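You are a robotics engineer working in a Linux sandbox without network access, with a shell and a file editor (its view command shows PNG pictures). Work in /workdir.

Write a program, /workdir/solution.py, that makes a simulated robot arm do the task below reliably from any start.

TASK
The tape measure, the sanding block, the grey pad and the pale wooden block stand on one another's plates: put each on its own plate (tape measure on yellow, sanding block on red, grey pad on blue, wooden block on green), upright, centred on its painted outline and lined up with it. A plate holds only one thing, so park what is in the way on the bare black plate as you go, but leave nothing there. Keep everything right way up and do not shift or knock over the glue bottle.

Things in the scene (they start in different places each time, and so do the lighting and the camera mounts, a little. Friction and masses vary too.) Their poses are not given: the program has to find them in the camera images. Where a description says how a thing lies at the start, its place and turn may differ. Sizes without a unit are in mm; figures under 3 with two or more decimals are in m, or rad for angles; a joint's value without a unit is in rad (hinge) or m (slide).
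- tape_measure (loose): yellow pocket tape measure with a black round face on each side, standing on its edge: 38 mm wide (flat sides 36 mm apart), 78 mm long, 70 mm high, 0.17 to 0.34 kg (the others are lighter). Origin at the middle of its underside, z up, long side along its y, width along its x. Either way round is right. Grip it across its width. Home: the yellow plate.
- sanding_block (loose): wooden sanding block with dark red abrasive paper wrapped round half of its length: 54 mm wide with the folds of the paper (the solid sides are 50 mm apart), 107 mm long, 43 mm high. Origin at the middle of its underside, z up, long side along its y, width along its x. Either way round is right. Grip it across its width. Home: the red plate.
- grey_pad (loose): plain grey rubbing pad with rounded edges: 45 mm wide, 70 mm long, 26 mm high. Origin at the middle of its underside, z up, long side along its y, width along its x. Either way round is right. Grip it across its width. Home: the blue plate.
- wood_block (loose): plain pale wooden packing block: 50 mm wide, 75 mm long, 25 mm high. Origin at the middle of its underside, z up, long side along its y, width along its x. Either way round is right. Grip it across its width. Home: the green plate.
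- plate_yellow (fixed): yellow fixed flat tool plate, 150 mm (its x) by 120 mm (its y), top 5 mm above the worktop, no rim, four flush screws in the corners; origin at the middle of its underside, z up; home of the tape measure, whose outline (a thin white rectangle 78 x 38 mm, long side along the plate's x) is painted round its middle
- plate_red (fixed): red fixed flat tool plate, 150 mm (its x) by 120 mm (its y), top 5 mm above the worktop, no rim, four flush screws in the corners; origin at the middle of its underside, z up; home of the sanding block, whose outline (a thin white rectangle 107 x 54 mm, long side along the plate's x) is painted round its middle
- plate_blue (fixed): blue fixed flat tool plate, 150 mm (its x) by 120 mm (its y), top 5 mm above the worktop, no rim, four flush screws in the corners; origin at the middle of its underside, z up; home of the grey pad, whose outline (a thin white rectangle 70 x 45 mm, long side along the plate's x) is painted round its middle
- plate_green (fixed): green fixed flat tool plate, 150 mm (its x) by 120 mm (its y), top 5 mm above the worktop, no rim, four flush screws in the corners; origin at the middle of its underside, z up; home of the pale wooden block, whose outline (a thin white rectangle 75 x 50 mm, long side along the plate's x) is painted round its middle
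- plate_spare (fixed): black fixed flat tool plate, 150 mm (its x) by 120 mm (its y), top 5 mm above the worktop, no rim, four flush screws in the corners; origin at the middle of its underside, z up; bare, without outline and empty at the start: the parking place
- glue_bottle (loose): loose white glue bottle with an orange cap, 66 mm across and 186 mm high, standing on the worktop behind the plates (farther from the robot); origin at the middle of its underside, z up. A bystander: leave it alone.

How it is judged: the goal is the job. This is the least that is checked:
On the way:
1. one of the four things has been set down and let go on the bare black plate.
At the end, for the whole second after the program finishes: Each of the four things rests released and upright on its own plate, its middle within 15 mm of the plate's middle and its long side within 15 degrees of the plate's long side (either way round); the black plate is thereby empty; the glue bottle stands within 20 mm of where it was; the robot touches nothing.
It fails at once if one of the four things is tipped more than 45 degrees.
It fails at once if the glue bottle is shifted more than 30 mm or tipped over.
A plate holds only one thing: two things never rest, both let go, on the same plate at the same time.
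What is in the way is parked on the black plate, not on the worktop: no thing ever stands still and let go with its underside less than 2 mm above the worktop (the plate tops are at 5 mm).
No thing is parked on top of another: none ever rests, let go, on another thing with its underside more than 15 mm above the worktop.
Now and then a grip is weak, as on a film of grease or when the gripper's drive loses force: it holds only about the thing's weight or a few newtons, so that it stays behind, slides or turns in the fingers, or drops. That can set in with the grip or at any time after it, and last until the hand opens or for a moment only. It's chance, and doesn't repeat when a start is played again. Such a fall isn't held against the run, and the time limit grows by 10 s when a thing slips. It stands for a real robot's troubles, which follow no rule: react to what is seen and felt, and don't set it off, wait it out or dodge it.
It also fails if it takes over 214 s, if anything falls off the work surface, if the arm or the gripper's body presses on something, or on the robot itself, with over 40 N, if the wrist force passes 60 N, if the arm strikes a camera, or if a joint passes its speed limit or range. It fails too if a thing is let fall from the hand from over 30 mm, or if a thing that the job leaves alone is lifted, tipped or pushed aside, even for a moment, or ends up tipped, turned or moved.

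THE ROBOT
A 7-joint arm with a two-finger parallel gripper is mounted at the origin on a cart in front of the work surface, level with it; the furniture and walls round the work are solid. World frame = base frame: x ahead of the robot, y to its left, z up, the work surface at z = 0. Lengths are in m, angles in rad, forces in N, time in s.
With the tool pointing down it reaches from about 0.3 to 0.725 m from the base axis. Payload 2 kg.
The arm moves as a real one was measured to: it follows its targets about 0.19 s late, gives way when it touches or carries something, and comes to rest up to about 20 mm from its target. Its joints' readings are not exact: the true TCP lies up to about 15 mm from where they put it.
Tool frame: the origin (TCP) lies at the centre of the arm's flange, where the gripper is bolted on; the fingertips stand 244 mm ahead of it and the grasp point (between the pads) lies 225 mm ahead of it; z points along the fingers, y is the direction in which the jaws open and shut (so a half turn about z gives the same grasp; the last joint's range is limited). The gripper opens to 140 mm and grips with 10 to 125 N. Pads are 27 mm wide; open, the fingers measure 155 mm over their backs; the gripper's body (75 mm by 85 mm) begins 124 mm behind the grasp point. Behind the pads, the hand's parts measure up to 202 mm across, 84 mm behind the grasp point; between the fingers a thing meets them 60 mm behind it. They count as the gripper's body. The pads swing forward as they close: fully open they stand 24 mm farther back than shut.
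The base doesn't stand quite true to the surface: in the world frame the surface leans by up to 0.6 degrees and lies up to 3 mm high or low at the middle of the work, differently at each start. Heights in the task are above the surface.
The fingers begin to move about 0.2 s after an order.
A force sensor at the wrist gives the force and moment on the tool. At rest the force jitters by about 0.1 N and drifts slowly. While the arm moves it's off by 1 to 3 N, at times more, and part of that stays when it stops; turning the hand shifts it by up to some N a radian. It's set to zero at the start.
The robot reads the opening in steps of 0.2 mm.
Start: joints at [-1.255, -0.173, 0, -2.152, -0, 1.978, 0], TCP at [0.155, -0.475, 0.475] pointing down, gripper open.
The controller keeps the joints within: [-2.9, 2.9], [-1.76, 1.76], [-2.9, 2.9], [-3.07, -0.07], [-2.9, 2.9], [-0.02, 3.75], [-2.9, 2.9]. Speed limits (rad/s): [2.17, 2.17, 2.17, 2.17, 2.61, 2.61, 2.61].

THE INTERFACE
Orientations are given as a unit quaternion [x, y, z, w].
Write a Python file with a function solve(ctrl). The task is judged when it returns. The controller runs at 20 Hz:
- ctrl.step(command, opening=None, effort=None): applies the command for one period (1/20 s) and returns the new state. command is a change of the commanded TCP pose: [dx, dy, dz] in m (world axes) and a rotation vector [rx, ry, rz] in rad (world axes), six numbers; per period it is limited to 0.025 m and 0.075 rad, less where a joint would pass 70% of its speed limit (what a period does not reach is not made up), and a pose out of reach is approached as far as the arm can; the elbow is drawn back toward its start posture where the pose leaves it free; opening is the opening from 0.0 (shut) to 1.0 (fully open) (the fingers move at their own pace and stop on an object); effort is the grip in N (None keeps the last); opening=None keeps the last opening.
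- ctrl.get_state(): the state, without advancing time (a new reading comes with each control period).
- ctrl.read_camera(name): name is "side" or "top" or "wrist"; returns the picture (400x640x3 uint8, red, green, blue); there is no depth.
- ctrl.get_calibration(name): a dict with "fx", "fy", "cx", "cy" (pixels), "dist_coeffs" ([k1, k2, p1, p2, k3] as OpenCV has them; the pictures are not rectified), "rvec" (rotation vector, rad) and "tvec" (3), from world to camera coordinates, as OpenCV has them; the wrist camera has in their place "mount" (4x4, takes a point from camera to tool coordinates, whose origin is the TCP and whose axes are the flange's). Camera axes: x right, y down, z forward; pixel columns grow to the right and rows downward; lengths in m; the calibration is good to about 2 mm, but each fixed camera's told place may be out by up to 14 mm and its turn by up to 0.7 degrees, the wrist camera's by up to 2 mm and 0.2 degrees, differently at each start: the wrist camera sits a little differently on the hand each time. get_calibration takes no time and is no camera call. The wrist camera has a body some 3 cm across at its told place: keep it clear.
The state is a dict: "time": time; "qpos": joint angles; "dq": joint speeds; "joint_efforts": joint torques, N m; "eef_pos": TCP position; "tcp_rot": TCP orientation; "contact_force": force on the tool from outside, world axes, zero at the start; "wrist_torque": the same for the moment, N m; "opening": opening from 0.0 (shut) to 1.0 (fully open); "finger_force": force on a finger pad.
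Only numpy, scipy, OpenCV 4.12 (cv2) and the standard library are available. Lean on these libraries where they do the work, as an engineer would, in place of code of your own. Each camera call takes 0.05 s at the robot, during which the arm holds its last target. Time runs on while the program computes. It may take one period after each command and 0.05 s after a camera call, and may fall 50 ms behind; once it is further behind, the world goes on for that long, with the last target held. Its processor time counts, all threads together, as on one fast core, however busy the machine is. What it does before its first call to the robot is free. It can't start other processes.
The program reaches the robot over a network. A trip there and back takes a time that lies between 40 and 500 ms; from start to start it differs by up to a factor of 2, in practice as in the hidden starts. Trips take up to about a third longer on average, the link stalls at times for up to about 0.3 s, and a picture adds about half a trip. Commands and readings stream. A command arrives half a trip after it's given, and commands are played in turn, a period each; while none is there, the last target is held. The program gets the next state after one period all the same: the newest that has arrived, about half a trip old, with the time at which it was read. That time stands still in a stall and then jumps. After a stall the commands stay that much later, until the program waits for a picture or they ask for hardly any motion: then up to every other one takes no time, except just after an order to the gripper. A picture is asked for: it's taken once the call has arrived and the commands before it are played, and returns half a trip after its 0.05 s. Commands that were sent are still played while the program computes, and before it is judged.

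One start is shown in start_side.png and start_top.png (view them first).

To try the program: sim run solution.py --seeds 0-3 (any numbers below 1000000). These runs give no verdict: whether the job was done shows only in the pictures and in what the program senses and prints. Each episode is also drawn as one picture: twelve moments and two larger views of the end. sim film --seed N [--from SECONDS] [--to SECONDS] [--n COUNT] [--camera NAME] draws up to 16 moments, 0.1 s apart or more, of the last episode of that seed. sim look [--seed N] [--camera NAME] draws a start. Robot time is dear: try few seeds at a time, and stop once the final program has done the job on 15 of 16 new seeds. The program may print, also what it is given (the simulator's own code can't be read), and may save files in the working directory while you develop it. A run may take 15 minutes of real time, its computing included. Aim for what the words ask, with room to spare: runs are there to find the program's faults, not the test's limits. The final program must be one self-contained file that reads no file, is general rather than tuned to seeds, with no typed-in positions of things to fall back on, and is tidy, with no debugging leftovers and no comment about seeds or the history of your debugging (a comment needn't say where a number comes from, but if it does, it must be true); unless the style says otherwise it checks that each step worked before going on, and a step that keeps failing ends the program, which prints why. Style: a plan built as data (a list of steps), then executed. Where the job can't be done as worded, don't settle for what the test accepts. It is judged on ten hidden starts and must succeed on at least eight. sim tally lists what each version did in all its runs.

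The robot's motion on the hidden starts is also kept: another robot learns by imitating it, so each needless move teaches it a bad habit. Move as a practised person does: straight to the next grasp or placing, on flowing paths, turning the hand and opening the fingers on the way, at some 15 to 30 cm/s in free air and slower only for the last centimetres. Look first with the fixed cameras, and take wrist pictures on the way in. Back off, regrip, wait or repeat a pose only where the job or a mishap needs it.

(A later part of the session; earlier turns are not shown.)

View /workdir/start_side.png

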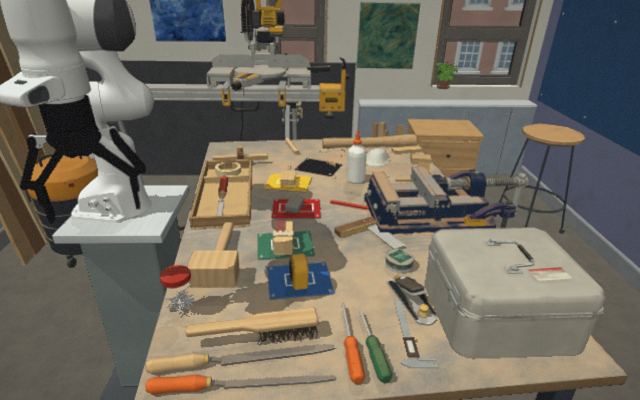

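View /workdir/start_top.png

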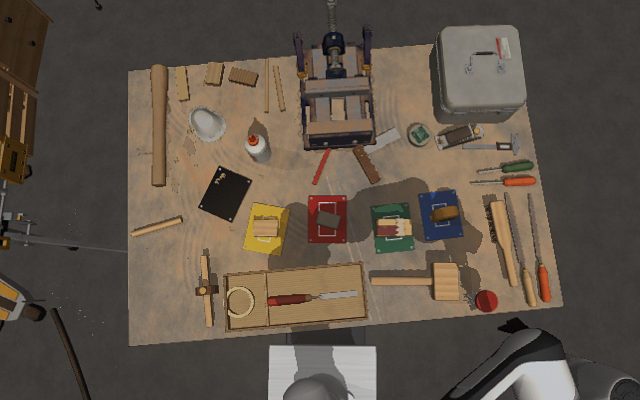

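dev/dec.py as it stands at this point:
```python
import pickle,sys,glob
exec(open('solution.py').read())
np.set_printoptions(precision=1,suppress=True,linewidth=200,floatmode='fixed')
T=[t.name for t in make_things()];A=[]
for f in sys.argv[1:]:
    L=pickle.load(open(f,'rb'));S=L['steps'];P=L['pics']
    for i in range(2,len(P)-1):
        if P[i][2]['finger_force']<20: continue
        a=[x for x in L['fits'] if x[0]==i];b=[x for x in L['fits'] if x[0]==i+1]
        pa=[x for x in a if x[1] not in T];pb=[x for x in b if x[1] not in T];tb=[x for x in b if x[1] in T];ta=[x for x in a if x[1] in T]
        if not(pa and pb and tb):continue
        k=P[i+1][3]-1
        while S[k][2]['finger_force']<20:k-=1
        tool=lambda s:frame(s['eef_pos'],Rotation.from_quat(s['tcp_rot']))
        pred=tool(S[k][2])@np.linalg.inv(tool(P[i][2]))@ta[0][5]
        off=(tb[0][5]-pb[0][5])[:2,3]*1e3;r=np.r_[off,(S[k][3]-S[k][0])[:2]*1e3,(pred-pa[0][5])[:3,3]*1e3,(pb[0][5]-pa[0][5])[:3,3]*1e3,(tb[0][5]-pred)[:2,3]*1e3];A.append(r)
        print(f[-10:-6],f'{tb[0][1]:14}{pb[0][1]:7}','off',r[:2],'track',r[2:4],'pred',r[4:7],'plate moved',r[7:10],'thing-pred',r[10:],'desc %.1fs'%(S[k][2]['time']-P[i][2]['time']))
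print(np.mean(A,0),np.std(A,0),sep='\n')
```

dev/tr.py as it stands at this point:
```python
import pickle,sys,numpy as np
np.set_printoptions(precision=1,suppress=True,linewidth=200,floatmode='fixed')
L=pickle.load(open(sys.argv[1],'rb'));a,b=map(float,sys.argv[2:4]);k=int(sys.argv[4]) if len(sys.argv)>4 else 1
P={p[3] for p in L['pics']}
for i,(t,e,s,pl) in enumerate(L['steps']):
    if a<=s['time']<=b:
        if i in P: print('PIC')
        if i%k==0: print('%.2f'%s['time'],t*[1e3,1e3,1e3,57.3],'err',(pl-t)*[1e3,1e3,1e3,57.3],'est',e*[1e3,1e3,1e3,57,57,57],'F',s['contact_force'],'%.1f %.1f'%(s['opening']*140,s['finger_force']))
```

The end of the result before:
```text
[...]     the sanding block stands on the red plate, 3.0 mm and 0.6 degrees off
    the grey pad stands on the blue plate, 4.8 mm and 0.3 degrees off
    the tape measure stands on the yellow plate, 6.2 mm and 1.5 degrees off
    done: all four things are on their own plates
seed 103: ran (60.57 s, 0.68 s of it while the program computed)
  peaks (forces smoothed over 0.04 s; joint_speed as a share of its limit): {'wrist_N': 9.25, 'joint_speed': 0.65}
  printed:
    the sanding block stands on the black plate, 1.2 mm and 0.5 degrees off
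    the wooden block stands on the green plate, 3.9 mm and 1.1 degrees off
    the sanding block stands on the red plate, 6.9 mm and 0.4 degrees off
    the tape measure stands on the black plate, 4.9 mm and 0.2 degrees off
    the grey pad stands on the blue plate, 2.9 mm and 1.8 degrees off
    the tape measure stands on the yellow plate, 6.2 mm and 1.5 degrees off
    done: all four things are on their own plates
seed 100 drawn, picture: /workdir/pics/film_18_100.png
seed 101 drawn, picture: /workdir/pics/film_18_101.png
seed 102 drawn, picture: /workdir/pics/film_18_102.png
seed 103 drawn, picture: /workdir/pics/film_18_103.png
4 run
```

```bash
cd /workdir; mv dev/data/r* dev/old/; sim run dev/run.py --seeds 101,103 | grep -vE "stands"; python3 dev/dec.py dev/data/r*; f=$(ls dev/data/r* | head -1); python3 dev/tr.py $f 13 21 2
```

```text
seed 101: ran (59.44 s, 0.86 s of it while the program computed)
  peaks (forces smoothed over 0.04 s; joint_speed as a share of its limit): {'wrist_N': 11.27, 'joint_speed': 0.59}
  printed:
    58.0 done: all four things are on their own plates
    /workdir/dev/data/r2213859_9.pkl
seed 103: ran (65.49 s, 1.18 s of it while the program computed)
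  peaks (forces smoothed over 0.04 s; joint_speed as a share of its limit): {'wrist_N': 8.95, 'joint_speed': 0.64}
  printed:
    64.0 done: all four things are on their own plates
    /workdir/dev/data/r2213989_9.pkl
seed 101 drawn, picture: /workdir/pics/film_20_101.png
seed 103 drawn, picture: /workdir/pics/film_20_103.png
2 run
3859 wooden block  black   off [ 1.0 -2.6] track [-0.7 -0.4] pred [-0.7 -0.6  5.5] plate moved [0.7 1.9 0.9] thing-pred [ 2.4 -0.1] desc 2.4s
3859 tape measure  yellow  off [5.1 1.6] track [ 2.8 -0.2] pred [ 2.8  0.6 -2.1] plate moved [-2.9 -1.1 -0.5] thing-pred [-0.6 -0.1] desc 2.3s
3859 wooden block  green   off [ 5.3 -2.8] track [2.8 0.3] pred [2.9 0.3 0.5] plate moved [-2.3  3.1  0.8] thing-pred [ 0.2 -0.0] desc 1.7s
3859 grey pad      black   off [ 2.9 -0.0] track [ 1.6 -1.2] pred [ 1.7 -1.1 -0.5] plate moved [-1.1 -0.5 -0.5] thing-pred [0.0 0.6] desc 1.9s
3859 sanding block red     off [ 6.6 -1.2] track [2.7 1.3] pred [2.6 0.8 4.6] plate moved [-3.5  2.7 -0.8] thing-pred [0.5 0.7] desc 1.9s
3859 grey pad      blue    off [ 2.4 -1.2] track [ 2.5 -0.2] pred [ 2.1 -0.2  0.5] plate moved [-0.3  0.8 -0.5] thing-pred [-0.0 -0.2] desc 2.1s
3989 sanding block black   off [-0.8 -0.7] track [ 0.3 -0.5] pred [-0.2 -0.2  0.8] plate moved [-0.9 -0.1 -0.2] thing-pred [-1.5 -0.6] desc 1.7s
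3989 wooden block  green   off [ 3.7 -1.3] track [ 3.2 -0.1] pred [ 3.3 -0.2 -0.1] plate moved [-0.7  1.0  0.8] thing-pred [-0.4 -0.1] desc 1.8s
3989 sanding block red     off [ 6.4 -2.4] track [ 4.3 -1.0] pred [ 4.6 -1.4  3.1] plate moved [-1.5  1.8  0.4] thing-pred [0.2 0.9] desc 1.7s
3989 tape measure  black   off [3.2 2.9] track [ 1.0 -0.3] pred [ 0.7  0.3 -1.9] plate moved [-2.3 -2.3 -0.6] thing-pred [0.1 0.3] desc 2.3s
3989 grey pad      blue    off [2.7 0.9] track [1.1 0.5] pred [1.1 0.6 3.5] plate moved [-1.0  0.2  1.0] thing-pred [0.6 0.5] desc 1.8s
3989 tape measure  yellow  off [ 8.5 -3.8] track [2.7 1.2] pred [2.5 0.6 0.5] plate moved [-3.1  2.8 -0.0] thing-pred [ 2.9 -1.5] desc 2.1s
3989 tape measure  yellow  off [-3.5 -4.0] track [ 0.3 -0.1] pred [-0.2 -0.3  2.9] plate moved [3.6 2.8 3.9] thing-pred [ 0.3 -0.9] desc 2.2s
[ 3.3 -1.1  1.9 -0.1  1.8 -0.1  1.3 -1.2  1.0  0.4  0.4 -0.0]
[3.1 2.0 1.4 0.7 1.5 0.7 2.3 1.8 1.6 1.2 1.1 0.6]
PIC
13.35 [491.7 171.3 130.7 -81.6] err [-1.0 -6.4  1.2  1.3] est [-1.9 -3.1 -3.3 -0.1 -0.7  1.0] F [ 0.1  0.4 -0.1] 67.9 0.0
13.44 [494.0 172.9 127.1 -81.7] err [-3.2 -7.8  4.5  1.4] est [-2.0 -3.4 -3.3 -0.1 -0.7  1.1] F [ 0.2  0.5 -0.0] 67.9 0.0
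13.55 [494.3 173.1 118.7 -81.7] err [-3.8 -6.7 12.9  1.0] est [-2.3 -3.6 -3.4 -0.1 -0.7  1.1] F [ 0.1 -0.8  0.3] 67.9 0.0
13.65 [494.3 173.1 105.4 -81.7] err [-3.2 -3.3 26.1  0.5] est [-2.7 -3.3 -3.4 -0.1 -0.7  1.0] F [0.5 0.1 0.5] 67.9 0.0
13.74 [494.3 173.1  89.1 -81.7] err [-2.7 -0.3 40.7  0.3] est [-3.1 -3.0 -3.4 -0.1 -0.7  0.9] F [-0.3  0.1  1.0] 67.9 0.0
13.84 [494.3 173.1  72.9 -81.7] err [-4.4  1.0 51.7  0.1] est [-4.0 -3.0 -3.5 -0.1 -0.7  1.0] F [-0.1  0.2  1.2] 67.9 0.0
13.95 [494.3 173.1  59.6 -81.7] err [-5.5  1.4 55.3  0.0] est [-5.7 -3.1 -3.5 -0.1 -0.7  1.0] F [-0.7  0.9  0.6] 67.9 0.0
14.04 [494.3 173.1  51.2 -81.7] err [-3.6  1.6 52.1 -0.1] est [-6.9 -3.1 -3.5 -0.0 -0.6  1.0] F [-0.4 -0.1  0.1] 67.9 0.0
14.13 [494.3 173.1  47.6 -81.7] err [-1.7  1.6 41.1 -0.1] est [-7.1 -2.8 -3.5 -0.0 -0.5  1.0] F [ 0.3 -0.1  0.3] 67.9 0.0
14.25 [494.3 173.1  47.0 -81.7] err [-0.2  1.6 22.9 -0.2] est [-6.7 -2.5 -3.5  0.0 -0.4  1.0] F [-0.4  0.6 -0.2] 67.9 0.0
14.35 [494.3 173.1  47.0 -81.7] err [ 0.7  1.8 10.3 -0.2] est [-6.4 -2.3 -3.5  0.0 -0.3  0.9] F [ 0.1 -0.1 -0.8] 67.9 0.0
14.45 [494.3 173.1  47.0 -81.7] err [ 1.0  2.0  3.0 -0.2] est [-6.3 -2.1 -3.5  0.1 -0.2  0.9] F [ 0.0  0.3 -0.5] 67.9 0.0
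14.54 [494.3 173.1  47.0 -81.7] err [ 1.4  2.1  0.8 -0.2] est [-6.3 -2.1 -3.5  0.1 -0.2  0.9] F [-0.3  0.1 -0.3] 67.9 0.0
14.65 [494.3 173.1  47.0 -81.7] err [ 2.2  2.4  0.8 -0.2] est [-6.3 -2.1 -3.5  0.1 -0.2  0.9] F [-0.4  0.4  0.5] 67.9 0.0
14.75 [494.3 173.1  47.0 -81.7] err [ 2.6  2.7  0.8 -0.1] est [-6.3 -2.1 -3.5  0.1 -0.2  0.9] F [-0.4  0.4  0.2] 67.0 0.0
14.84 [494.3 173.1  47.0 -81.7] err [ 2.7  2.6  0.8 -0.1] est [-6.3 -2.1 -3.5  0.1 -0.2  0.9] F [-0.5  0.4  0.2] 45.6 0.0
14.95 [494.3 173.1  47.1 -81.7] err [ 3.3  2.6  0.9 -0.1] est [-5.8 -1.8 -3.4  0.1 -0.2  0.9] F [ 0.3  0.6 -1.7] 35.1 39.7
15.05 [494.3 173.1  49.7 -81.7] err [ 3.2  2.5 -1.9 -0.1] est [-5.0 -1.2 -3.1  0.1 -0.1  0.9] F [-0.7  0.2  3.5] 35.1 40.2
15.15 [494.3 173.1  58.0 -81.7] err [  3.2   2.5 -10.1  -0.0] est [-4.5 -0.7 -3.0  0.1  0.0  0.9] F [-0.5  0.3  3.3] 35.1 40.2
15.24 [494.3 172.9  72.3 -81.7] err [  3.2   2.7 -24.4  -0.0] est [-4.1 -0.4 -2.9  0.1  0.1  0.9] F [-0.5  0.6  1.9] 35.1 40.2
15.34 [494.4 169.5  90.0 -81.1] err [  3.2   6.1 -41.9  -0.5] est [-3.8 -0.2 -2.8  0.1  0.2  0.9] F [ 0.0  0.4 -1.3] 35.1 39.8
15.43 [494.6 158.4 106.5 -79.4] err [  3.8  16.7 -57.3  -2.3] est [-3.3  0.1 -2.8  0.1  0.3  0.9] F [-0.3  0.3 -3.1] 35.1 39.8
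15.54 [495.1 138.7 117.9 -76.3] err [  6.1  35.8 -62.3  -5.5] est [-2.3  0.3 -2.9  0.1  0.3  0.9] F [ 0.5  0.9 -3.6] 35.1 39.8
15.63 [495.8 113.2 123.1 -72.3] err [  6.3  58.6 -56.2  -9.6] est [-0.9  0.3 -2.9  0.1  0.4  0.9] F [-0.3  1.2 -3.4] 35.1 39.8
15.75 [496.4  86.6 124.0 -68.2] err [  6.6  76.0 -37.1 -12.6] est [ 0.2 -0.2 -2.9  0.1  0.4  0.8] F [-1.0  2.1 -1.6] 35.1 39.7
15.84 [497.1  60.0 124.0 -64.0] err [  8.1  88.6 -21.0 -14.5] est [ 0.4 -0.3 -2.9  0.0  0.4  0.8] F [ 0.3  2.4 -0.6] 35.1 39.7
15.95 [497.7  33.4 124.0 -59.9] err [  9.8  90.5  -7.7 -14.9] est [ 0.4 -0.4 -3.0 -0.0  0.3  0.8] F [-0.1  0.6  0.1] 35.1 39.7
16.03 [498.4   6.8 124.0 -55.7] err [  9.6  93.5  -3.3 -15.9] est [ 0.4 -0.4 -3.0 -0.1  0.3  0.8] F [-0.7  0.5 -1.4] 35.1 39.7
16.14 [499.0 -19.8 124.0 -51.6] err [  7.8  87.5  -3.2 -15.8] est [ 0.4 -0.4 -3.0 -0.2  0.2  0.8] F [-0.7  0.3 -1.3] 35.1 39.7
16.25 [499.7 -46.4 124.0 -47.4] err [  5.4  82.6  -5.1 -15.6] est [ 0.4 -0.4 -3.7 -0.2  0.2  0.8] F [-0.6 -0.4 -2.1] 35.1 39.8
16.35 [500.3 -72.9 124.0 -43.3] err [  3.9  81.7  -6.4 -15.6] est [ 0.4 -0.4 -5.0 -0.3  0.2  0.8] F [-0.5  0.9 -1.9] 35.1 39.8
16.43 [501.0 -99.5 124.0 -39.1] err [  2.9  86.2  -6.6 -16.3] est [ 0.4 -0.4 -6.3 -0.4  0.2  0.8] F [-0.7 -0.3 -1.7] 35.1 39.8
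16.55 [ 501.7 -126.1  124.0  -35.0] err [  0.5  82.3  -6.6 -15.6] est [ 0.4 -0.4 -7.2 -0.4  0.2  0.8] F [-0.2  1.2 -2.1] 35.1 39.8
16.65 [ 502.3 -152.7  124.0  -30.8] err [ -2.6  82.9  -6.2 -15.6] est [ 0.4 -0.5 -7.9 -0.5  0.2  0.8] F [-1.4  0.1 -2.2] 35.1 39.7
16.75 [ 503.0 -179.3  124.0  -26.6] err [ -4.8  83.8  -4.1 -15.6] est [ 0.4 -0.5 -8.5 -0.5  0.2  0.8] F [-1.6 -0.2 -2.3] 35.1 39.7
16.84 [ 503.6 -205.9  124.0  -22.5] err [ -6.0  86.9  -0.9 -16.0] est [ 0.4 -0.5 -8.6 -0.6  0.2  0.8] F [-1.3 -0.1 -1.9] 35.1 39.7
16.95 [ 504.3 -232.5  124.0  -18.3] err [ -7.2  85.8   2.6 -15.7] est [ 0.4 -0.5 -8.1 -0.6  0.1  0.8] F [-1.2 -0.1 -1.4] 35.1 39.7
17.05 [ 504.9 -259.1  124.0  -14.2] err [ -8.1  86.9   4.5 -15.7] est [ 0.4 -0.5 -7.1 -0.6  0.1  0.8] F [-1.4 -0.2 -1.7] 35.1 39.7
17.15 [ 505.6 -285.7  123.8  -10.0] err [ -8.7  87.8   5.5 -15.7] est [ 0.4 -0.5 -6.1 -0.7 -0.0  0.8] F [-1.5 -0.1 -1.2] 35.1 39.7
17.24 [ 506.2 -312.1  120.6   -5.9] err [ -9.1  90.6   8.4 -16.0] est [ 0.4 -0.5 -5.3 -0.7 -0.1  0.8] F [-0.8  0.2 -2.1] 35.1 39.7
17.33 [ 506.8 -335.3  112.4   -2.3] err [ -9.5  90.2  15.8 -15.8] est [ 0.4 -0.5 -4.8 -0.7 -0.1  0.8] F [-0.8 -0.8 -2.0] 35.1 39.7
17.45 [ 507.2 -350.8  102.7    0.1] err [ -9.4  75.5  23.9 -13.4] est [ 0.4 -0.5 -4.6 -0.7 -0.2  0.8] F [-1.2  0.2 -2.2] 35.1 39.7
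17.54 [ 507.4 -357.7   96.9    1.2] err [ -9.1  58.6  27.3 -10.8] est [ 0.4 -0.5 -4.6 -0.7 -0.2  0.8] F [-0.8 -1.0 -1.5] 35.1 39.7
17.65 [ 507.4 -358.9   95.7    1.4] err [-9.2 33.0 22.0 -7.1] est [ 0.4 -0.5 -4.8 -0.8 -0.3  0.8] F [-0.5 -1.4 -1.3] 35.1 39.7
17.74 [ 507.4 -358.9   95.7    1.4] err [-10.5  14.9  13.4  -4.7] est [ 0.4 -0.5 -4.8 -0.8 -0.3  0.8] F [-1.9 -2.5 -0.9] 35.1 39.7
17.85 [ 507.4 -358.9   95.7    1.4] err [-11.8   2.5   2.8  -3.1] est [ 0.4 -0.6 -4.9 -0.8 -0.3  0.8] F [-0.7 -2.3 -2.7] 35.1 39.7
17.94 [ 507.4 -358.9   95.7    1.4] err [-10.9  -0.8  -3.2  -2.4] est [ 0.3 -0.6 -4.9 -0.8 -0.2  0.8] F [-1.8 -2.2 -3.1] 35.1 39.7
PIC
18.37 [ 508.2 -357.8   95.6    1.5] err [-2.9  1.3 -3.3 -1.8] est [-2.3  1.6 -8.5 -0.8 -0.0 -0.6] F [-1.3 -1.1 -1.7] 35.1 39.7
18.47 [ 511.2 -354.0   93.2    1.8] err [-6.1 -3.0 -0.9 -2.1] est [-2.3  1.8 -8.4 -0.8 -0.0 -0.7] F [-1.3 -1.1 -2.1] 35.1 39.7
18.57 [ 513.2 -351.3   86.3    2.0] err [-7.3 -6.0  6.7 -1.7] est [-2.7  2.0 -8.4 -0.8 -0.0 -0.7] F [-1.5 -1.8 -2.3] 35.1 39.7
18.65 [ 513.3 -351.1   76.5    2.0] err [-5.7 -6.2 17.9 -1.3] est [-3.0  2.3 -8.0 -0.8 -0.0 -0.6] F [-1.9 -1.7 -1.9] 35.1 39.7
18.76 [ 513.3 -351.1   67.7    2.0] err [-3.1 -3.6 26.9 -0.8] est [-3.6  3.1 -8.4 -0.8 -0.0 -0.7] F [-1.5 -1.9 -1.3] 35.1 39.7
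18.86 [ 513.3 -351.1   63.1    2.0] err [-1.5  0.6 28.7 -0.5] est [-3.8  3.8 -8.6 -0.8 -0.1 -0.8] F [-1.4 -1.4 -1.1] 35.1 39.7
18.96 [ 513.3 -351.1   62.3    2.0] err [-2.1  4.2 23.0 -0.3] est [-4.1  4.3 -8.6 -0.7 -0.1 -0.8] F [-0.5 -0.9 -1.6] 35.1 39.7
19.07 [ 513.3 -351.1   61.1    2.0] err [-3.0  5.3 14.8 -0.2] est [-4.6  5.1 -8.5 -0.7 -0.0 -0.9] F [-0.6 -0.9 -2.3] 35.1 39.7
19.16 [ 513.3 -351.1   59.9    2.0] err [-3.7  4.7  8.9 -0.2] est [-5.3  6.0 -8.5 -0.6  0.0 -0.9] F [-1.1 -1.8 -2.1] 35.1 39.7
19.26 [ 513.3 -351.1   58.7    2.0] err [-4.2  4.1  5.4 -0.3] est [-6.0  6.6 -8.5 -0.5  0.1 -0.9] F [-1.5 -1.1 -2.5] 35.1 39.7
19.36 [ 513.3 -351.1   57.5    2.0] err [-3.8  3.5  5.1 -0.3] est [-6.6  7.0 -8.5 -0.4  0.2 -0.9] F [-1.2 -1.2 -2.1] 35.1 39.7
19.47 [ 513.3 -351.1   56.3    2.0] err [-2.6  2.9  6.4 -0.3] est [-6.9  7.2 -8.3 -0.4  0.2 -1.0] F [-1.1 -1.5 -1.6] 35.1 39.7
19.56 [ 513.3 -351.1   55.1    2.0] err [-1.5  2.6  7.7 -0.3] est [-7.0  7.5 -7.8 -0.3  0.3 -1.0] F [-1.0 -1.3 -1.7] 35.1 39.7
19.67 [ 513.3 -351.1   53.0    2.0] err [-0.5  2.5  9.2 -0.3] est [-7.0  7.9 -7.2 -0.2  0.3 -1.1] F [-1.3 -0.8 -2.0] 35.1 39.7
19.77 [ 513.3 -351.1   50.0    2.0] err [ 0.2  2.4 11.0 -0.3] est [-7.0  7.9 -7.2 -0.2  0.3 -1.1] F [-1.2 -1.1 -1.6] 35.1 39.7
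19.85 [ 513.3 -351.1   47.0    2.0] err [ 0.7  2.1 12.6 -0.2] est [-7.0  7.9 -7.2 -0.2  0.3 -1.1] F [-0.9 -1.3 -2.0] 35.1 39.7
19.97 [ 513.3 -351.1   44.0    2.0] err [ 1.1  1.5 13.1 -0.1] est [-7.0  7.9 -7.2 -0.2  0.3 -1.1] F [-1.1 -1.2 -1.7] 35.1 39.7
20.06 [ 513.3 -351.1   42.4    2.0] err [ 1.3  1.1 12.2 -0.1] est [-7.0  7.9 -7.2 -0.2  0.3 -1.1] F [-0.9 -1.2 -1.9] 35.1 39.7
20.17 [ 513.3 -351.1   40.8    2.0] err [ 1.6  0.7 11.3 -0.1] est [-7.0  7.9 -7.2 -0.2  0.3 -1.1] F [-1.2 -1.4  0.6] 35.1 39.7
20.26 [ 513.3 -351.1   50.0    2.0] err [ 2.3  0.3  2.0 -0.0] est [-7.0  7.9 -7.2 -0.2  0.3 -1.1] F [-2.3 -1.1  2.3] 35.1 40.1
20.35 [ 513.3 -351.1   50.0    2.0] err [2.4 0.1 2.0 0.0] est [-7.0  7.9 -7.2 -0.2  0.3 -1.1] F [-2.3 -0.6  2.3] 35.1 40.1
20.47 [ 513.3 -351.1   50.0    2.0] err [ 2.6 -0.0  2.0  0.1] est [-7.0  7.9 -7.2 -0.2  0.3 -1.1] F [-2.5 -0.2  2.6] 35.1 40.2
20.57 [ 513.3 -351.1   50.0    2.0] err [ 2.8 -0.2  2.1  0.1] est [-7.0  7.9 -7.2 -0.2  0.3 -1.1] F [-1.1 -1.2 -1.2] 36.0 9.2
PIC
20.98 [ 513.3 -351.1   50.2    2.0] err [ 3.9 -1.2  3.1  0.3] est [-6.4  7.7 -6.8 -0.2  0.3 -1.0] F [-1.4 -1.3  0.3] 67.9 0.0
```

```bash
cd /workdir && cat dev/p4_job.py && cat dev/p3_arm.py
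```

```bash
cd /workdir && sim tally; cat dev/dec.py; ls dev/data pics
```

```text
# ---------------------------------------------------------------- the plan

@dataclass
class Step:
    """Move a thing onto a plate."""
    thing: Thing
    plate: Plate


def make_plan(places, plates, start):
    """The shortest list of steps that takes every thing home.

    A thing goes home as soon as its plate is free; when none can, one is parked."""
    def plans(where):
        astray = [thing for thing in where if where[thing].name != thing.home]
        if not astray:
            yield []
        steps = [Step(thing, plates[thing.home]) for thing in astray
                 if plates[thing.home] not in where.values()]
        for step in steps or [Step(thing, plates[SPARE]) for thing in astray]:
            for rest in plans({**where, step.thing: step.plate}):
                yield [step] + rest

    def length(plan):
        where, stops = dict(places), [start]
        for step in plan:
            stops += [where[step.thing].pose[:3, 3], step.plate.pose[:3, 3]]
            where[step.thing] = step.plate
        return np.linalg.norm(np.diff(stops, axis=0), axis=1).sum()

    return min(plans(places), key=length)


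# ---------------------------------------------------------------- carrying it out

ATTEMPTS = 5
HAND_RADIUS = 0.065         # covers the fingers and what they hold
BOTTLE_BERTH = 0.155        # from the bottle's axis to a passing hand's
CLEARANCE = 0.034           # over the things that the hand passes
HOVER = 0.04                # of a held thing over a plate while the picture is taken
SURVEY_HEIGHT = 0.16        # of the grasp point when a thing's place is only roughly known
SEARCH_HEIGHT = 0.215       # the fingertips are then above the bottle's top
MAX_WRIST_TURN = 2.5
TOUCH_FORCE, BUMP_FORCE = 2.5, 8.0
MAX_OFFSET, MAX_SKEW = 0.009, np.radians(7)
# A held thing's axes in the tool frame: long side along the pads, upright under the hand.
HELD = Rotation.from_matrix([[0, 1, 0], [1, 0, 0], [0, 0, -1]])


def misfit(thing, plate):
    """How far a thing is from the middle of a plate, and from being lined up with it."""
    return (distance(thing.pose, plate.pose),
            abs(half_turn(yaw_of(thing.pose) - yaw_of(plate.seat))))


def is_seated(thing, plate):
    offset, skew = misfit(thing, plate)
    if plate.name == SPARE:
        return offset < 3 * MAX_OFFSET
    return offset < MAX_OFFSET and skew < MAX_SKEW


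class Job:
    def __init__(self, ctrl):
        self.cameras = {name: Camera(ctrl.get_calibration(name)) for name in ("top", "wrist")}
        self.things = make_things()
        self.arm = Arm(ctrl)
        top = self.cameras["top"]
        view = View(self.arm.picture("top"), top, top.pose)
        self.plates = find_plates(view)
        self.bottle = find_bottle(view)
        places = find_things(view, self.things, self.plates)
        self.plan = make_plan(places, self.plates, self.arm.grasp_point)

    # -- seeing

    def look(self, wait=0.3):
        """A wrist picture, taken `wait` after the last command so that the arm has caught up."""
        arm, camera = self.arm, self.cameras["wrist"]
        arm.hold(wait)
        picture = arm.picture("wrist")
        if not arm.in_contact:
            arm.estimate_error(at_rest=True)
        return View(picture, camera, arm.tool @ camera.pose,
                    [transform(arm.tool, part) for part in hand_parts(arm.gap)])

    @property
    def anchored(self):
        """Whether what the top camera saw has been tied to the arm's readings yet."""
        return any(plate.seen_close for plate in self.plates.values())

    def nearest_plate(self, pose):
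        return min(self.plates.values(), key=lambda plate: distance(plate.pose, pose))

    def near(self, thing, radius):
        return [other for other in self.things
                if other is not thing and distance(other.pose, thing.pose) < radius]

    def locate_plate(self, view, plate):
        """Measure a plate, and shift along with it what only the top camera has placed.

        Returns whether the plate was seen."""
        if self.anchored:
            reach, stride = (0.024, 0.024, 0.012, 0, 0, 0.05), 0.006
        else:
            reach, stride = (0.064, 0.064, 0.024, 0, 0, 0.05), 0.008
        pose, quality = view.fit(plate, plate.pose, reach, stride)
        if quality < GOOD_FIT:
            return False
        shift = pose[:3, 3] - plate.pose[:3, 3]
        moved = [p for p in self.plates.values() if p is plate or not p.seen_close]
        moved += [body for body in self.things + [self.bottle]
                  if self.nearest_plate(body.pose) in moved]
        for body in moved:
            body.pose[:3, 3] += shift
        plate.pose, plate.seen_close = pose, True
        return True

    def stood_at(self, pose):
        """The upright pose on a plate or the worktop under this pose."""
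        plate = self.nearest_plate(pose)
        level = plate.pose[2, 3] - (0 if plate.is_under(pose) else PLATE_TOP / 2)
        return upright(np.r_[pose[:2, 3], level], yaw_of(pose))

    def locate_thing(self, view, thing):
        """Measure a thing standing near where it was thought to be. Returns whether it was seen."""
        pose, quality = view.match(thing, self.stood_at(thing.pose), (0.016, 0.016, 0, 0, 0, 0.12))
        if quality < GOOD_FIT:
            return False
        thing.pose = pose
        view.learn(thing)
        return True

    def notice_knock(self, view, thing):
        """Take note if a thing has clearly been moved from where it stood."""
        pose, quality = view.match(thing, thing.pose, (0.028, 0.028, 0, 0, 0, 0.5))
        turn = abs(half_turn(yaw_of(pose) - yaw_of(thing.pose)))
        if quality > SURE_FIT and (distance(pose, thing.pose) > MAX_OFFSET or turn > MAX_SKEW):
            thing.pose = pose

    def locate_held(self, view, thing, in_hand):
        """A held thing's pose in the tool frame, allowing for its having slid or swung."""
        tool = self.arm.tool
        firm, firm_quality = view.match(thing, tool @ in_hand, (0.003, 0.008, 0, 0, 0, 0))
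        if firm_quality < 0.85:
            slid, quality = view.match(thing, tool @ in_hand, (0.002, 0.028, 0.028, 0.6, 0, 0))
            if quality > max(GOOD_FIT, firm_quality) + 0.15:
                if np.linalg.norm((slid - tool @ in_hand)[:3, 3]) > 0.008:
                    print(f"the {thing.name} has shifted in the fingers")
                return np.linalg.inv(tool) @ slid
        return np.linalg.inv(tool) @ firm if firm_quality > GOOD_FIT else in_hand

    # -- moving

    def hand_yaw(self, pose):
        """The hand's yaw for a thing at this pose: the nearest way round that the wrist allows."""
        bearing = np.arctan2(pose[1, 3], pose[0, 3])
        yaws = half_turn(yaw_of(pose) + np.pi / 2) + np.pi * np.arange(-1, 2)
        return min(yaws[np.abs(yaws - bearing) < MAX_WRIST_TURN],
                   key=lambda yaw: abs(yaw - self.arm.target[3]) + 0.5 * abs(yaw - bearing))

    def open_gap(self, thing):
        """How wide to open the fingers round a thing: less where something stands close."""
        cramped = distance(thing.pose, self.bottle.pose) < BOTTLE_BERTH or self.near(thing, 0.11)
        return thing.size[0] + (0.022 if cramped else 0.032)

    def track(self, start, goal):
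        """A level curve, bowed toward the robot just enough to keep off the bottle."""
        along = np.linspace(0, 1, 40)[:, None]
        bottle = self.bottle.pose[:2, 3]
        berth = min(BOTTLE_BERTH, *(np.linalg.norm(end - bottle) - 0.003 for end in (start, goal)))
        chord = goal - start
        share = (bottle - start) @ chord / (chord @ chord + 1e-9)
        abreast = start + chord * np.clip(share, 0.1, 0.9)
        for bow in np.arange(0, 0.25, 0.01):
            track = ((1 - along) ** 2 * start + 2 * along * (1 - along) * (abreast - (bow, 0))
                     + along ** 2 * goal)
            if np.linalg.norm(track - bottle, axis=1).min() >= berth:
                break
        return track

    def route(self, goal, held=None):
        """One flowing path to the goal: rising, crossing, turning and sinking overlap as far
        as the things on the way allow."""
        start = self.arm.target
        track = self.track(start[:2], goal[:2])
        run = np.r_[0, np.cumsum(np.linalg.norm(np.diff(track, axis=0), axis=1))]
        across = ease(max(run[-1] / TRAVEL_SPEED, abs(goal[3] - start[3]) / TURN_SPEED))
        level = np.column_stack([np.interp(across * run[-1], run, c) for c in track.T]
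                                + [start[3] + across * (goal[3] - start[3])])

        floor = np.full(len(level), self.nearest_plate(upright(goal[:3], 0)).pose[2, 3])
        for thing in self.things:
            radius = np.hypot(*thing.size[:2]) / 2 + HAND_RADIUS + 0.012
            near = np.linalg.norm(level[:, :2] - thing.pose[:2, 3], axis=1) < radius
            if thing is not held:
                floor[near] = np.maximum(floor[near], thing.pose[2, 3] + thing.size[2])
        floor += held.grasp_height if held else FINGERTIPS
        if held:        # lift first, so as not to drag over a thing that stays behind
            near = np.linalg.norm(level[:, :2] - start[:2], axis=1) < 0.03
            its_top = start[2] - held.grasp_height + held.size[2]
            floor[near] = np.maximum(floor[near], its_top - 0.006)
        top = max(start[2], goal[2], floor.max() + CLEARANCE)
        up, down = (ease((top - end[2]) / LIFT_SPEED) for end in (start, goal))

        def away_from(end):
            return np.abs((level - end[[0, 1, 3]]) * (1, 1, 0.06)).max(axis=1) > 0.003

        between = away_from(start) & away_from(goal)
        needed = floor[between] + CLEARANCE / 2
        count = len(level)
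        lead = next(k for k in range(len(up) + 1) if np.all(
            start[2] + (top - start[2]) * delayed(up, 0, k + count)[k:][between] >= needed))
        sink = next(k for k in range(max(0, count - len(down)), count + 1) if np.all(
            top - (top - goal[2]) * delayed(down, k, count)[between] >= needed))
        total = max(lead + max(count, sink + len(down)), len(up))
        height = (start[2] + (top - start[2]) * delayed(up, 0, total)
                  - (top - goal[2]) * delayed(down, lead + sink, total))
        level = np.vstack([start[[0, 1, 3]]] * lead + [level] + [level[-1]] * total)[:total]
        return np.c_[level[:, :2], height, level[:, 2]]

    def go_above(self, thing, goal):
        """Take the empty hand to a goal over a thing, setting the fingers for it on the way."""
        path = self.route(goal)
        self.arm.follow(path[:len(path) // 2])
        self.arm.follow(path[len(path) // 2:], gap=self.open_gap(thing))

    # -- the parts of a step

    def search(self, thing):
        """Find a thing that has got away, starting from where the hand last had it."""
        last, yaw = self.stood_at(thing.pose), self.arm.target[3]
        height = last[2, 3] + SEARCH_HEIGHT
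        clear_of_fingers = 0.04 * np.array([np.cos(yaw), np.sin(yaw)])
        for aside in (0.0, 0.1, -0.1):
            thing.pose = upright(last[:3, 3] + (0, aside, 0), yaw_of(last))
            self.go_above(thing, np.r_[thing.pose[:2, 3] + clear_of_fingers, height, yaw])
            view = self.look()
            for other in self.near(thing, 0.13):
                self.notice_knock(view, other)
            for other in self.near(thing, 0.25):
                view.hide(transform(other.pose, other.shape))
            pose, quality = view.seek(thing, self.stood_at(thing.pose), 0.092)
            if quality > SURE_FIT:
                thing.pose = self.stood_at(pose)
                fallen = max(view.match(lying, thing.pose, (0.028, 0.028, 0, 0, 0, 0.12))[1]
                             for lying in thing.tipped())
                if fallen > max(0.85, quality + 0.15):
                    raise Failure(f"the {thing.name} has fallen over")
                return
        raise Failure(f"the {thing.name} got away and is not standing upright anywhere near")

    def approach(self, thing):
        """Bring the open hand over a thing and measure where it stands."""
        height = thing.size[2] + FINGERTIPS + CLEARANCE if self.anchored else SURVEY_HEIGHT
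        self.go_above(thing, np.r_[thing.pose[:3, 3] + (0, 0, height), self.hand_yaw(thing.pose)])
        view, plate = self.look(), self.nearest_plate(thing.pose)
        if plate.is_under(thing.pose) and not self.locate_plate(view, plate) and not self.anchored:
            raise Mishap(f"the {plate.name} plate was not seen from the hand")
        if not self.locate_thing(view, thing):
            raise Lost(f"the {thing.name} was not seen where it should stand")

    def grip(self, thing):
        """Lower the fingers round a thing and close them. Returns its pose in the tool frame."""
        arm, width = self.arm, thing.size[0]
        goal = np.r_[thing.pose[:3, 3] + (0, 0, thing.grasp_height), self.hand_yaw(thing.pose)]
        free = arm.upward_force

        def blocked():
            return arm.upward_force > free + BUMP_FORCE and arm.offset(goal)[2] > 0.008

        def arrived():
            return np.all(np.abs(arm.offset(goal)) < (0.008, 0.005, 0.007))

        def firm():
            return arm.state["finger_force"] > GRIP_FORCE / 2

        if not arm.follow(arm.descent(goal), blocked):
            arm.hold(arm.delay + 1.0, lambda: arrived() or blocked())
        if blocked():
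            arm.follow(arm.rise(goal[2] + thing.size[2]))
            raise Lost(f"the fingers met something on the way down to the {thing.name}")
        arm.in_contact = True
        arm.hold(arm.delay + 0.8, firm, gap=0.0)
        arm.in_contact = False
        if not firm() or abs(arm.gap - width) > 0.007:
            problem = (f"no good grip on the {thing.name}: {arm.state['finger_force']:.0f} N "
                       f"at {arm.gap * 1000:.0f} mm")
            self.release(thing)
            raise Mishap(problem)
        stood = np.linalg.inv(arm.tool) @ thing.pose
        in_hand = frame(stood[:3, 3] * (1, 0, 1), HELD)     # the fingers centre and square it
        return in_hand if stood[0, 1] > 0 else end_for_end(in_hand)

    def release(self, thing):
        self.arm.hold(0.45, gap=self.open_gap(thing))

    def carry(self, thing, in_hand, path, until=None):
        """Like Arm.follow, but keeping track of the held thing and noticing if it goes."""
        arm = self.arm

        def gone():
            return arm.gap < thing.size[0] / 2

        def stop():
            if arm.gap > thing.size[0] - 0.005:
                thing.pose = arm.tool @ in_hand
            return gone() or (until is not None and until())

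        stopped = arm.follow(path, stop)
        if gone():
            arm.in_contact = False
            arm.brake()
            raise Lost(f"the {thing.name} slipped out of the fingers")
        return stopped

    def put(self, thing, in_hand, plate):
        """Carry a thing to a plate and stand it on the middle, lined up."""
        arm = self.arm
        above = plate.pose[:3, 3] + (0, 0, thing.grasp_height + HOVER)
        path = self.route(np.r_[above, self.hand_yaw(plate.seat)], thing)
        self.carry(thing, in_hand, [*path, *[path[-1]] * 6])
        view = self.look(wait=0)
        in_hand = self.locate_held(view, thing, in_hand)
        view.hide(transform(arm.tool @ in_hand, thing.shape))
        self.locate_plate(view, plate)

        yaw = self.hand_yaw(plate.seat)
        hand = frame((0, 0, GRASP_POINT), Rotation.from_euler("z", yaw) * POINTING_DOWN)
        middle = transform(hand @ in_hand, np.array([0, 0, thing.size[2] / 2]))
        lowest = transform(hand @ in_hand, thing.shape)[:, 2].min()
        self.set_down(thing, in_hand, np.r_[plate.pose[:3, 3] - (*middle[:2], lowest), yaw])

    def set_down(self, thing, in_hand, goal):
        """Lower a thing until it is felt to stand, with the hand at about `goal`, and let go."""
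        arm = self.arm
        free, pushes = arm.upward_force, [0.0]

        def touched():
            pushes.append(arm.upward_force - free)
            return min(pushes[-2:]) > (TOUCH_FORCE if arm.offset(goal)[2] < 0.012 else BUMP_FORCE)

        def last_bit():
            """Slowly on down, slower still while the hand is not yet lined up."""
            height = 0.008
            while height > -0.03:
                lined_up = np.hypot(*arm.offset(goal)[:2]) < 0.003
                height -= PERIOD * (0.012 if height > 0 and not lined_up else
                                    0.03 if height > -0.009 else 0.016)
                arm.in_contact = height < -0.002
                yield goal + (0, 0, height, 0)

        path = itertools.chain(arm.descent(goal + (0, 0, 0.008, 0)), last_bit())
        self.carry(thing, in_hand, path, touched)
        # Stop pressing, or the hand would dip when the fingers open.
        arm.in_contact = True
        arm.step(np.r_[arm.target[:2], arm.grasp_point[2] - 0.002, arm.target[3]],
                 gap=self.open_gap(thing))

    def check(self, thing, plate):
        """Whether a thing just let go stands as it should on the plate."""
        view = self.look(wait=0.35)
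        self.arm.in_contact = False
        if self.arm.gap < thing.size[0] + 0.005:
            self.release(thing)
            view = self.look(wait=0)
        self.locate_plate(view, plate)
        if not self.locate_thing(view, thing):
            raise Lost(f"the {thing.name} was not seen standing on the {plate.name} plate")
        offset, skew = misfit(thing, plate)
        print(f"the {thing.name} stands on the {plate.name} plate, {offset * 1000:.1f} mm "
              f"and {np.degrees(skew):.1f} degrees off")
        return is_seated(thing, plate)

    def do(self, step):
        """Carry out one step of the plan, trying again after a mishap."""
        thing, plate = step.thing, step.plate
        lost = between_fingers = False
        for _ in range(ATTEMPTS):
            try:
                if lost:
                    self.search(thing)
                if not between_fingers:
                    self.approach(thing)
                self.put(thing, self.grip(thing), plate)
                if self.check(thing, plate):
                    return
                lost, between_fingers = False, True
            except Mishap as mishap:
                print(mishap)
                lost, between_fingers = isinstance(mishap, Lost), False
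        raise Failure(f"{ATTEMPTS} tries did not get the {thing.name} onto the {plate.name} plate")

    def run(self):
        for step in self.plan:
            self.do(step)
        for thing in self.things:       # a falling thing may have knocked one already home
            if not is_seated(thing, self.plates[thing.home]):
                self.do(Step(thing, self.plates[thing.home]))
        self.arm.follow(self.arm.rise(self.arm.target[2] + 0.09))


def solve(ctrl):
    try:
        Job(ctrl).run()
        print("done: all four things are on their own plates")
    except Failure as failure:
        print(f"giving up: {failure}")
# ---------------------------------------------------------------- the arm

PERIOD = 0.05
ARM_LAG = 0.19
GRASP_POINT = 0.225         # ahead of the flange
FINGERTIPS = 0.019          # ahead of the grasp point
FULL_OPENING = 0.14
GRIP_FORCE = 40.0
TRAVEL_SPEED, LIFT_SPEED, LOWER_SPEED, TURN_SPEED = 0.27, 0.20, 0.17, 1.25
SAG = 0.0055                # how far toward its base the arm tends to end a descent
POINTING_DOWN = Rotation.from_euler("x", np.pi)


def ease(duration, ramp=0.45):
    """Progress from 0 to 1, one value a period, for a move that takes `duration` at full speed."""
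    total = duration + ramp if duration > ramp else 2 * np.sqrt(duration * ramp)
    count = max(2, int(np.ceil(total / PERIOD)))
    speed = tukey(count + 1, min(1.0, 2 * ramp / (count * PERIOD)))
    progress = np.cumsum(speed[1:] + speed[:-1])
    return progress / progress[-1]


def delayed(progress, start, count):
    """The progress begun `start` periods late, over `count` periods."""
    return np.r_[np.zeros(start), progress, np.ones(count)][:count]


def hand_parts(gap):
    """Convex parts, in the tool frame, that cover the hand as the wrist camera sees it."""
    inner = gap / 2 - 0.0015
    tip = GRASP_POINT + FINGERTIPS + 0.002 - 0.024 * (gap / FULL_OPENING) ** 2
    pad = box((-0.016, 0.016), (inner, inner + 0.016), (tip - 0.07, tip))
    links = np.vstack([box((-0.02, 0.02), (inner + 0.008, inner + 0.04), (tip - 0.06,)),
                       box((-0.02, 0.02), (0.008, 0.1), (0.1,))])
    palm = box((-0.018, 0.018), (-0.06, 0.06), (0.09, 0.1))
    return [pad, links, pad * (1, -1, 1), links * (1, -1, 1), palm]


class Arm:
    """Steers the grasp point along paths of (x, y, z, yaw), with the hand pointing down.

    The arm comes to rest off its target, so that error is estimated and taken off."""

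    def __init__(self, ctrl):
        self.ctrl = ctrl
        self.state = ctrl.get_state()
        self.target = self.place
        self.velocity = np.zeros(4)
        self.sent = (np.array(self.state["eef_pos"]), Rotation.from_quat(self.state["tcp_rot"]))
        self.error = np.zeros(6)    # shift of the grasp point and rotation vector
        self.in_contact = False     # the error is not estimated while the hand touches down
        self.trips = []
        self.history = deque([np.r_[self.state["time"], self.target, self.error]], maxlen=40)

    @property
    def tool(self):
        return frame(self.state["eef_pos"], Rotation.from_quat(self.state["tcp_rot"]))

    @property
    def grasp_point(self):
        return transform(self.tool, np.array([0, 0, GRASP_POINT]))

    @property
    def place(self):
        """The measured (x, y, z, yaw), with the yaw as the last joint is wound."""
        joints = self.state["qpos"]
        rough = joints[0] + joints[2] - joints[6]
        return np.r_[self.grasp_point, rough + half_turn(yaw_of(self.tool) - rough)]

    @property
    def gap(self):
        return self.state["opening"] * FULL_OPENING

    @property
    def upward_force(self):
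        return self.state["contact_force"][2]

    @property
    def delay(self):
        """Time from giving a command to reading that the arm has followed it."""
        return np.median(self.trips) + ARM_LAG

    def picture(self, name):
        before = self.state["time"]
        picture = self.ctrl.read_camera(name)
        self.state = self.ctrl.get_state()
        self.trips.append(self.state["time"] - before - PERIOD)
        self.history.append(np.r_[self.state["time"], self.history[-1][1:]])
        return picture

    def estimate_error(self, at_rest=False):
        """Compare the reading with the command it answers, where the arm was moving slowly."""
        history = np.array(self.history)
        then = self.state["time"] - self.delay + np.array([0.0, -0.25, 0.1])
        past = np.column_stack([np.interp(then, history[:, 0], c) for c in history[:, 1:].T])
        target, allowed_for = past[0, :4], past[0, 4:]
        turn = (Rotation.from_quat(self.state["tcp_rot"])
                * (Rotation.from_euler("z", target[3]) * POINTING_DOWN).inv())
        error = np.r_[self.grasp_point - target[:3], turn.as_rotvec()] + allowed_for
        moved = np.abs(past[2, :4] - past[1, :4])
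        level = np.hypot(*moved[:2])
        haste = np.array([level / 0.012, level / 0.012, moved[2] / 0.008, 0, 0, moved[3] / 0.06])
        gain = np.array([0.15, 0.15, 0.15, 0.04, 0.04, 0.12]) / (1 + haste ** 3)
        if at_rest:
            gain = 0.8
        limit = np.repeat((0.03, 0.08), 3)
        self.error = np.clip(self.error + gain * (error - self.error), -limit, limit)

    def expect_error(self, shift):
        """Allow for a level change of the error before the readings show it."""
        self.error[:2] += shift
        for entry in self.history:
            entry[5:7] += shift

    def step(self, target=None, gap=None):
        """One period toward a target (by default the last one), with the fingers set to `gap`."""
        target = self.target if target is None else np.array(target, float)
        self.velocity, self.target = (target - self.target) / PERIOD, target
        if not self.in_contact:
            self.estimate_error()
        rotation = (Rotation.from_rotvec(-self.error[3:]) * Rotation.from_euler("z", target[3])
                    * POINTING_DOWN)
        position = target[:3] - self.error[:3] - rotation.apply((0, 0, GRASP_POINT))
        command = np.r_[position - self.sent[0], (rotation * self.sent[1].inv()).as_rotvec()]
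        self.sent = (position, rotation)
        self.history.append(np.r_[self.state["time"], target, self.error])
        self.state = self.ctrl.step(command, effort=GRIP_FORCE,
                                    opening=None if gap is None else gap / FULL_OPENING)

    def offset(self, goal):
        """Where the grasp point is from a goal: along the pads, across them, and up."""
        return Rotation.from_euler("z", -goal[3]).apply(self.grasp_point - goal[:3])

    def follow(self, path, until=None, gap=None):
        """Follow a path. Stops early and returns True if `until()` comes true."""
        for target in path:
            self.step(target, gap)
            if until and until():
                return True
        return False

    def hold(self, duration, until=None, gap=None):
        return self.follow([self.target] * int(np.ceil(duration / PERIOD)), until, gap)

    def brake(self):
        coast = np.cumsum(np.linspace(0.8, 0, 5)) * PERIOD
        self.follow(self.target + np.outer(coast, self.velocity))

    def rise(self, height):
        """A path straight up to `height`."""
        climb = max(0.0, height - self.target[2])
        return self.target + np.outer(ease(climb / LIFT_SPEED), (0, 0, climb, 0))

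    def descent(self, goal):
        """A path down to the goal that is lined up with it by half way."""
        change = goal - self.target
        down = ease(abs(change[2]) / LOWER_SPEED, ramp=0.5)
        across = ease(max(np.hypot(*change[:2]) / LOWER_SPEED, abs(change[3]) / TURN_SPEED), 0.4)
        start = max(0, len(across) - len(down) // 2)
        count = start + len(down)
        down, across = delayed(down, start, count), delayed(across, 0, count)
        path = self.target + np.c_[across, across, down, across] * change
        inward = -goal[:2] / np.linalg.norm(goal[:2])
        sag = (SAG - self.error[:2] @ inward) * inward * min(1.0, abs(change[2]) / 0.02)
        for target, share in zip(path, np.diff(down, prepend=0)):
            self.expect_error(share * sag)
            yield target
```

```text
version 1, dev/probe.py: 1 runs, on seeds 0; peak wrist force 1 N, highest fall 0 mm, largest shift of a thing to be left alone 0 mm
version 2, dev/run.py: 1 runs, on seeds 0; peak wrist force 20 N, highest fall 0 mm, largest shift of a thing to be left alone 0 mm
version 3, dev/run.py: 3 runs, on seeds 1-3; peak wrist force 32 N, highest fall 2 mm, largest shift of a thing to be left alone 0 mm
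version 4, dev/run.py: 4 runs, on seeds 1,3,5,20; peak wrist force 10 N, highest fall 2 mm, largest shift of a thing to be left alone 0 mm
version 5, dev/run_inj.py: 3 runs, on seeds 7-9; peak wrist force 16 N, highest fall 60 mm, largest shift of a thing to be left alone 0 mm
version 6, dev/run.py: 2 runs, on seeds 23,60; peak wrist force 10 N, highest fall 1 mm, largest shift of a thing to be left alone 0 mm
version 7, solution.py as it stands: 4 runs, on seeds 100-103; peak wrist force 11 N, highest fall 0 mm, largest shift of a thing to be left alone 0 mm
version 8, dev/run.py: 2 runs, on seeds 101,103; peak wrist force 11 N, highest fall 0 mm, largest shift of a thing to be left alone 0 mm
import pickle,sys,glob
exec(open('solution.py').read())
np.set_printoptions(precision=1,suppress=True,linewidth=200,floatmode='fixed')
T=[t.name for t in make_things()];A=[]
for f in sys.argv[1:]:
    L=pickle.load(open(f,'rb'));S=L['steps'];P=L['pics']
    for i in range(2,len(P)-1):
        if P[i][2]['finger_force']<20: continue
        a=[x for x in L['fits'] if x[0]==i];b=[x for x in L['fits'] if x[0]==i+1]
        pa=[x for x in a if x[1] not in T];pb=[x for x in b if x[1] not in T];tb=[x for x in b if x[1] in T];ta=[x for x in a if x[1] in T]
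        if not(pa and pb and tb):continue
        k=P[i+1][3]-1
        while S[k][2]['finger_force']<20:k-=1
        tool=lambda s:frame(s['eef_pos'],Rotation.from_quat(s['tcp_rot']))
        pred=tool(S[k][2])@np.linalg.inv(tool(P[i][2]))@ta[0][5]
        off=(tb[0][5]-pb[0][5])[:2,3]*1e3;r=np.r_[off,(S[k][3]-S[k][0])[:2]*1e3,(pred-pa[0][5])[:3,3]*1e3,(pb[0][5]-pa[0][5])[:3,3]*1e3,(tb[0][5]-pred)[:2,3]*1e3];A.append(r)
        print(f[-10:-6],f'{tb[0][1]:14}{pb[0][1]:7}','off',r[:2],'track',r[2:4],'pred',r[4:7],'plate moved',r[7:10],'thing-pred',r[10:],'desc %.1fs'%(S[k][2]['time']-P[i][2]['time']))
print(np.mean(A,0),np.std(A,0),sep='\n')
dev/data:
probe0.pkl
r2213859_9.pkl
r2213989_9.pkl

pics:
a.png
b.png
c.png
film_12_7.png
film_12_8.png
film_12_9.png
film_14_23.png
film_14_60.png
film_18_100.png
film_18_101.png
film_18_102.png
film_18_103.png
film_1_0.png
film_20_101.png
film_20_103.png
film_2_0.png
film_5_1.png
film_5_2.png
film_5_3.png
film_9_1.png
film_9_20.png
film_9_3.png
film_9_5.png
grey.png
look_1.png
look_10.png
look_11.png
look_12.png
look_13.png
look_14.png
look_15.png
look_16.png
look_17.png
look_18.png
look_19.png
look_2.png
look_20.png
look_21.png
look_22.png
look_23.png
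look_24.png
look_25.png
look_26.png
look_27.png
look_3.png
look_4.png
look_5.png
look_6.png
look_7.png
look_8.png
look_9.png
sand.png
tape.png
wood.png
```

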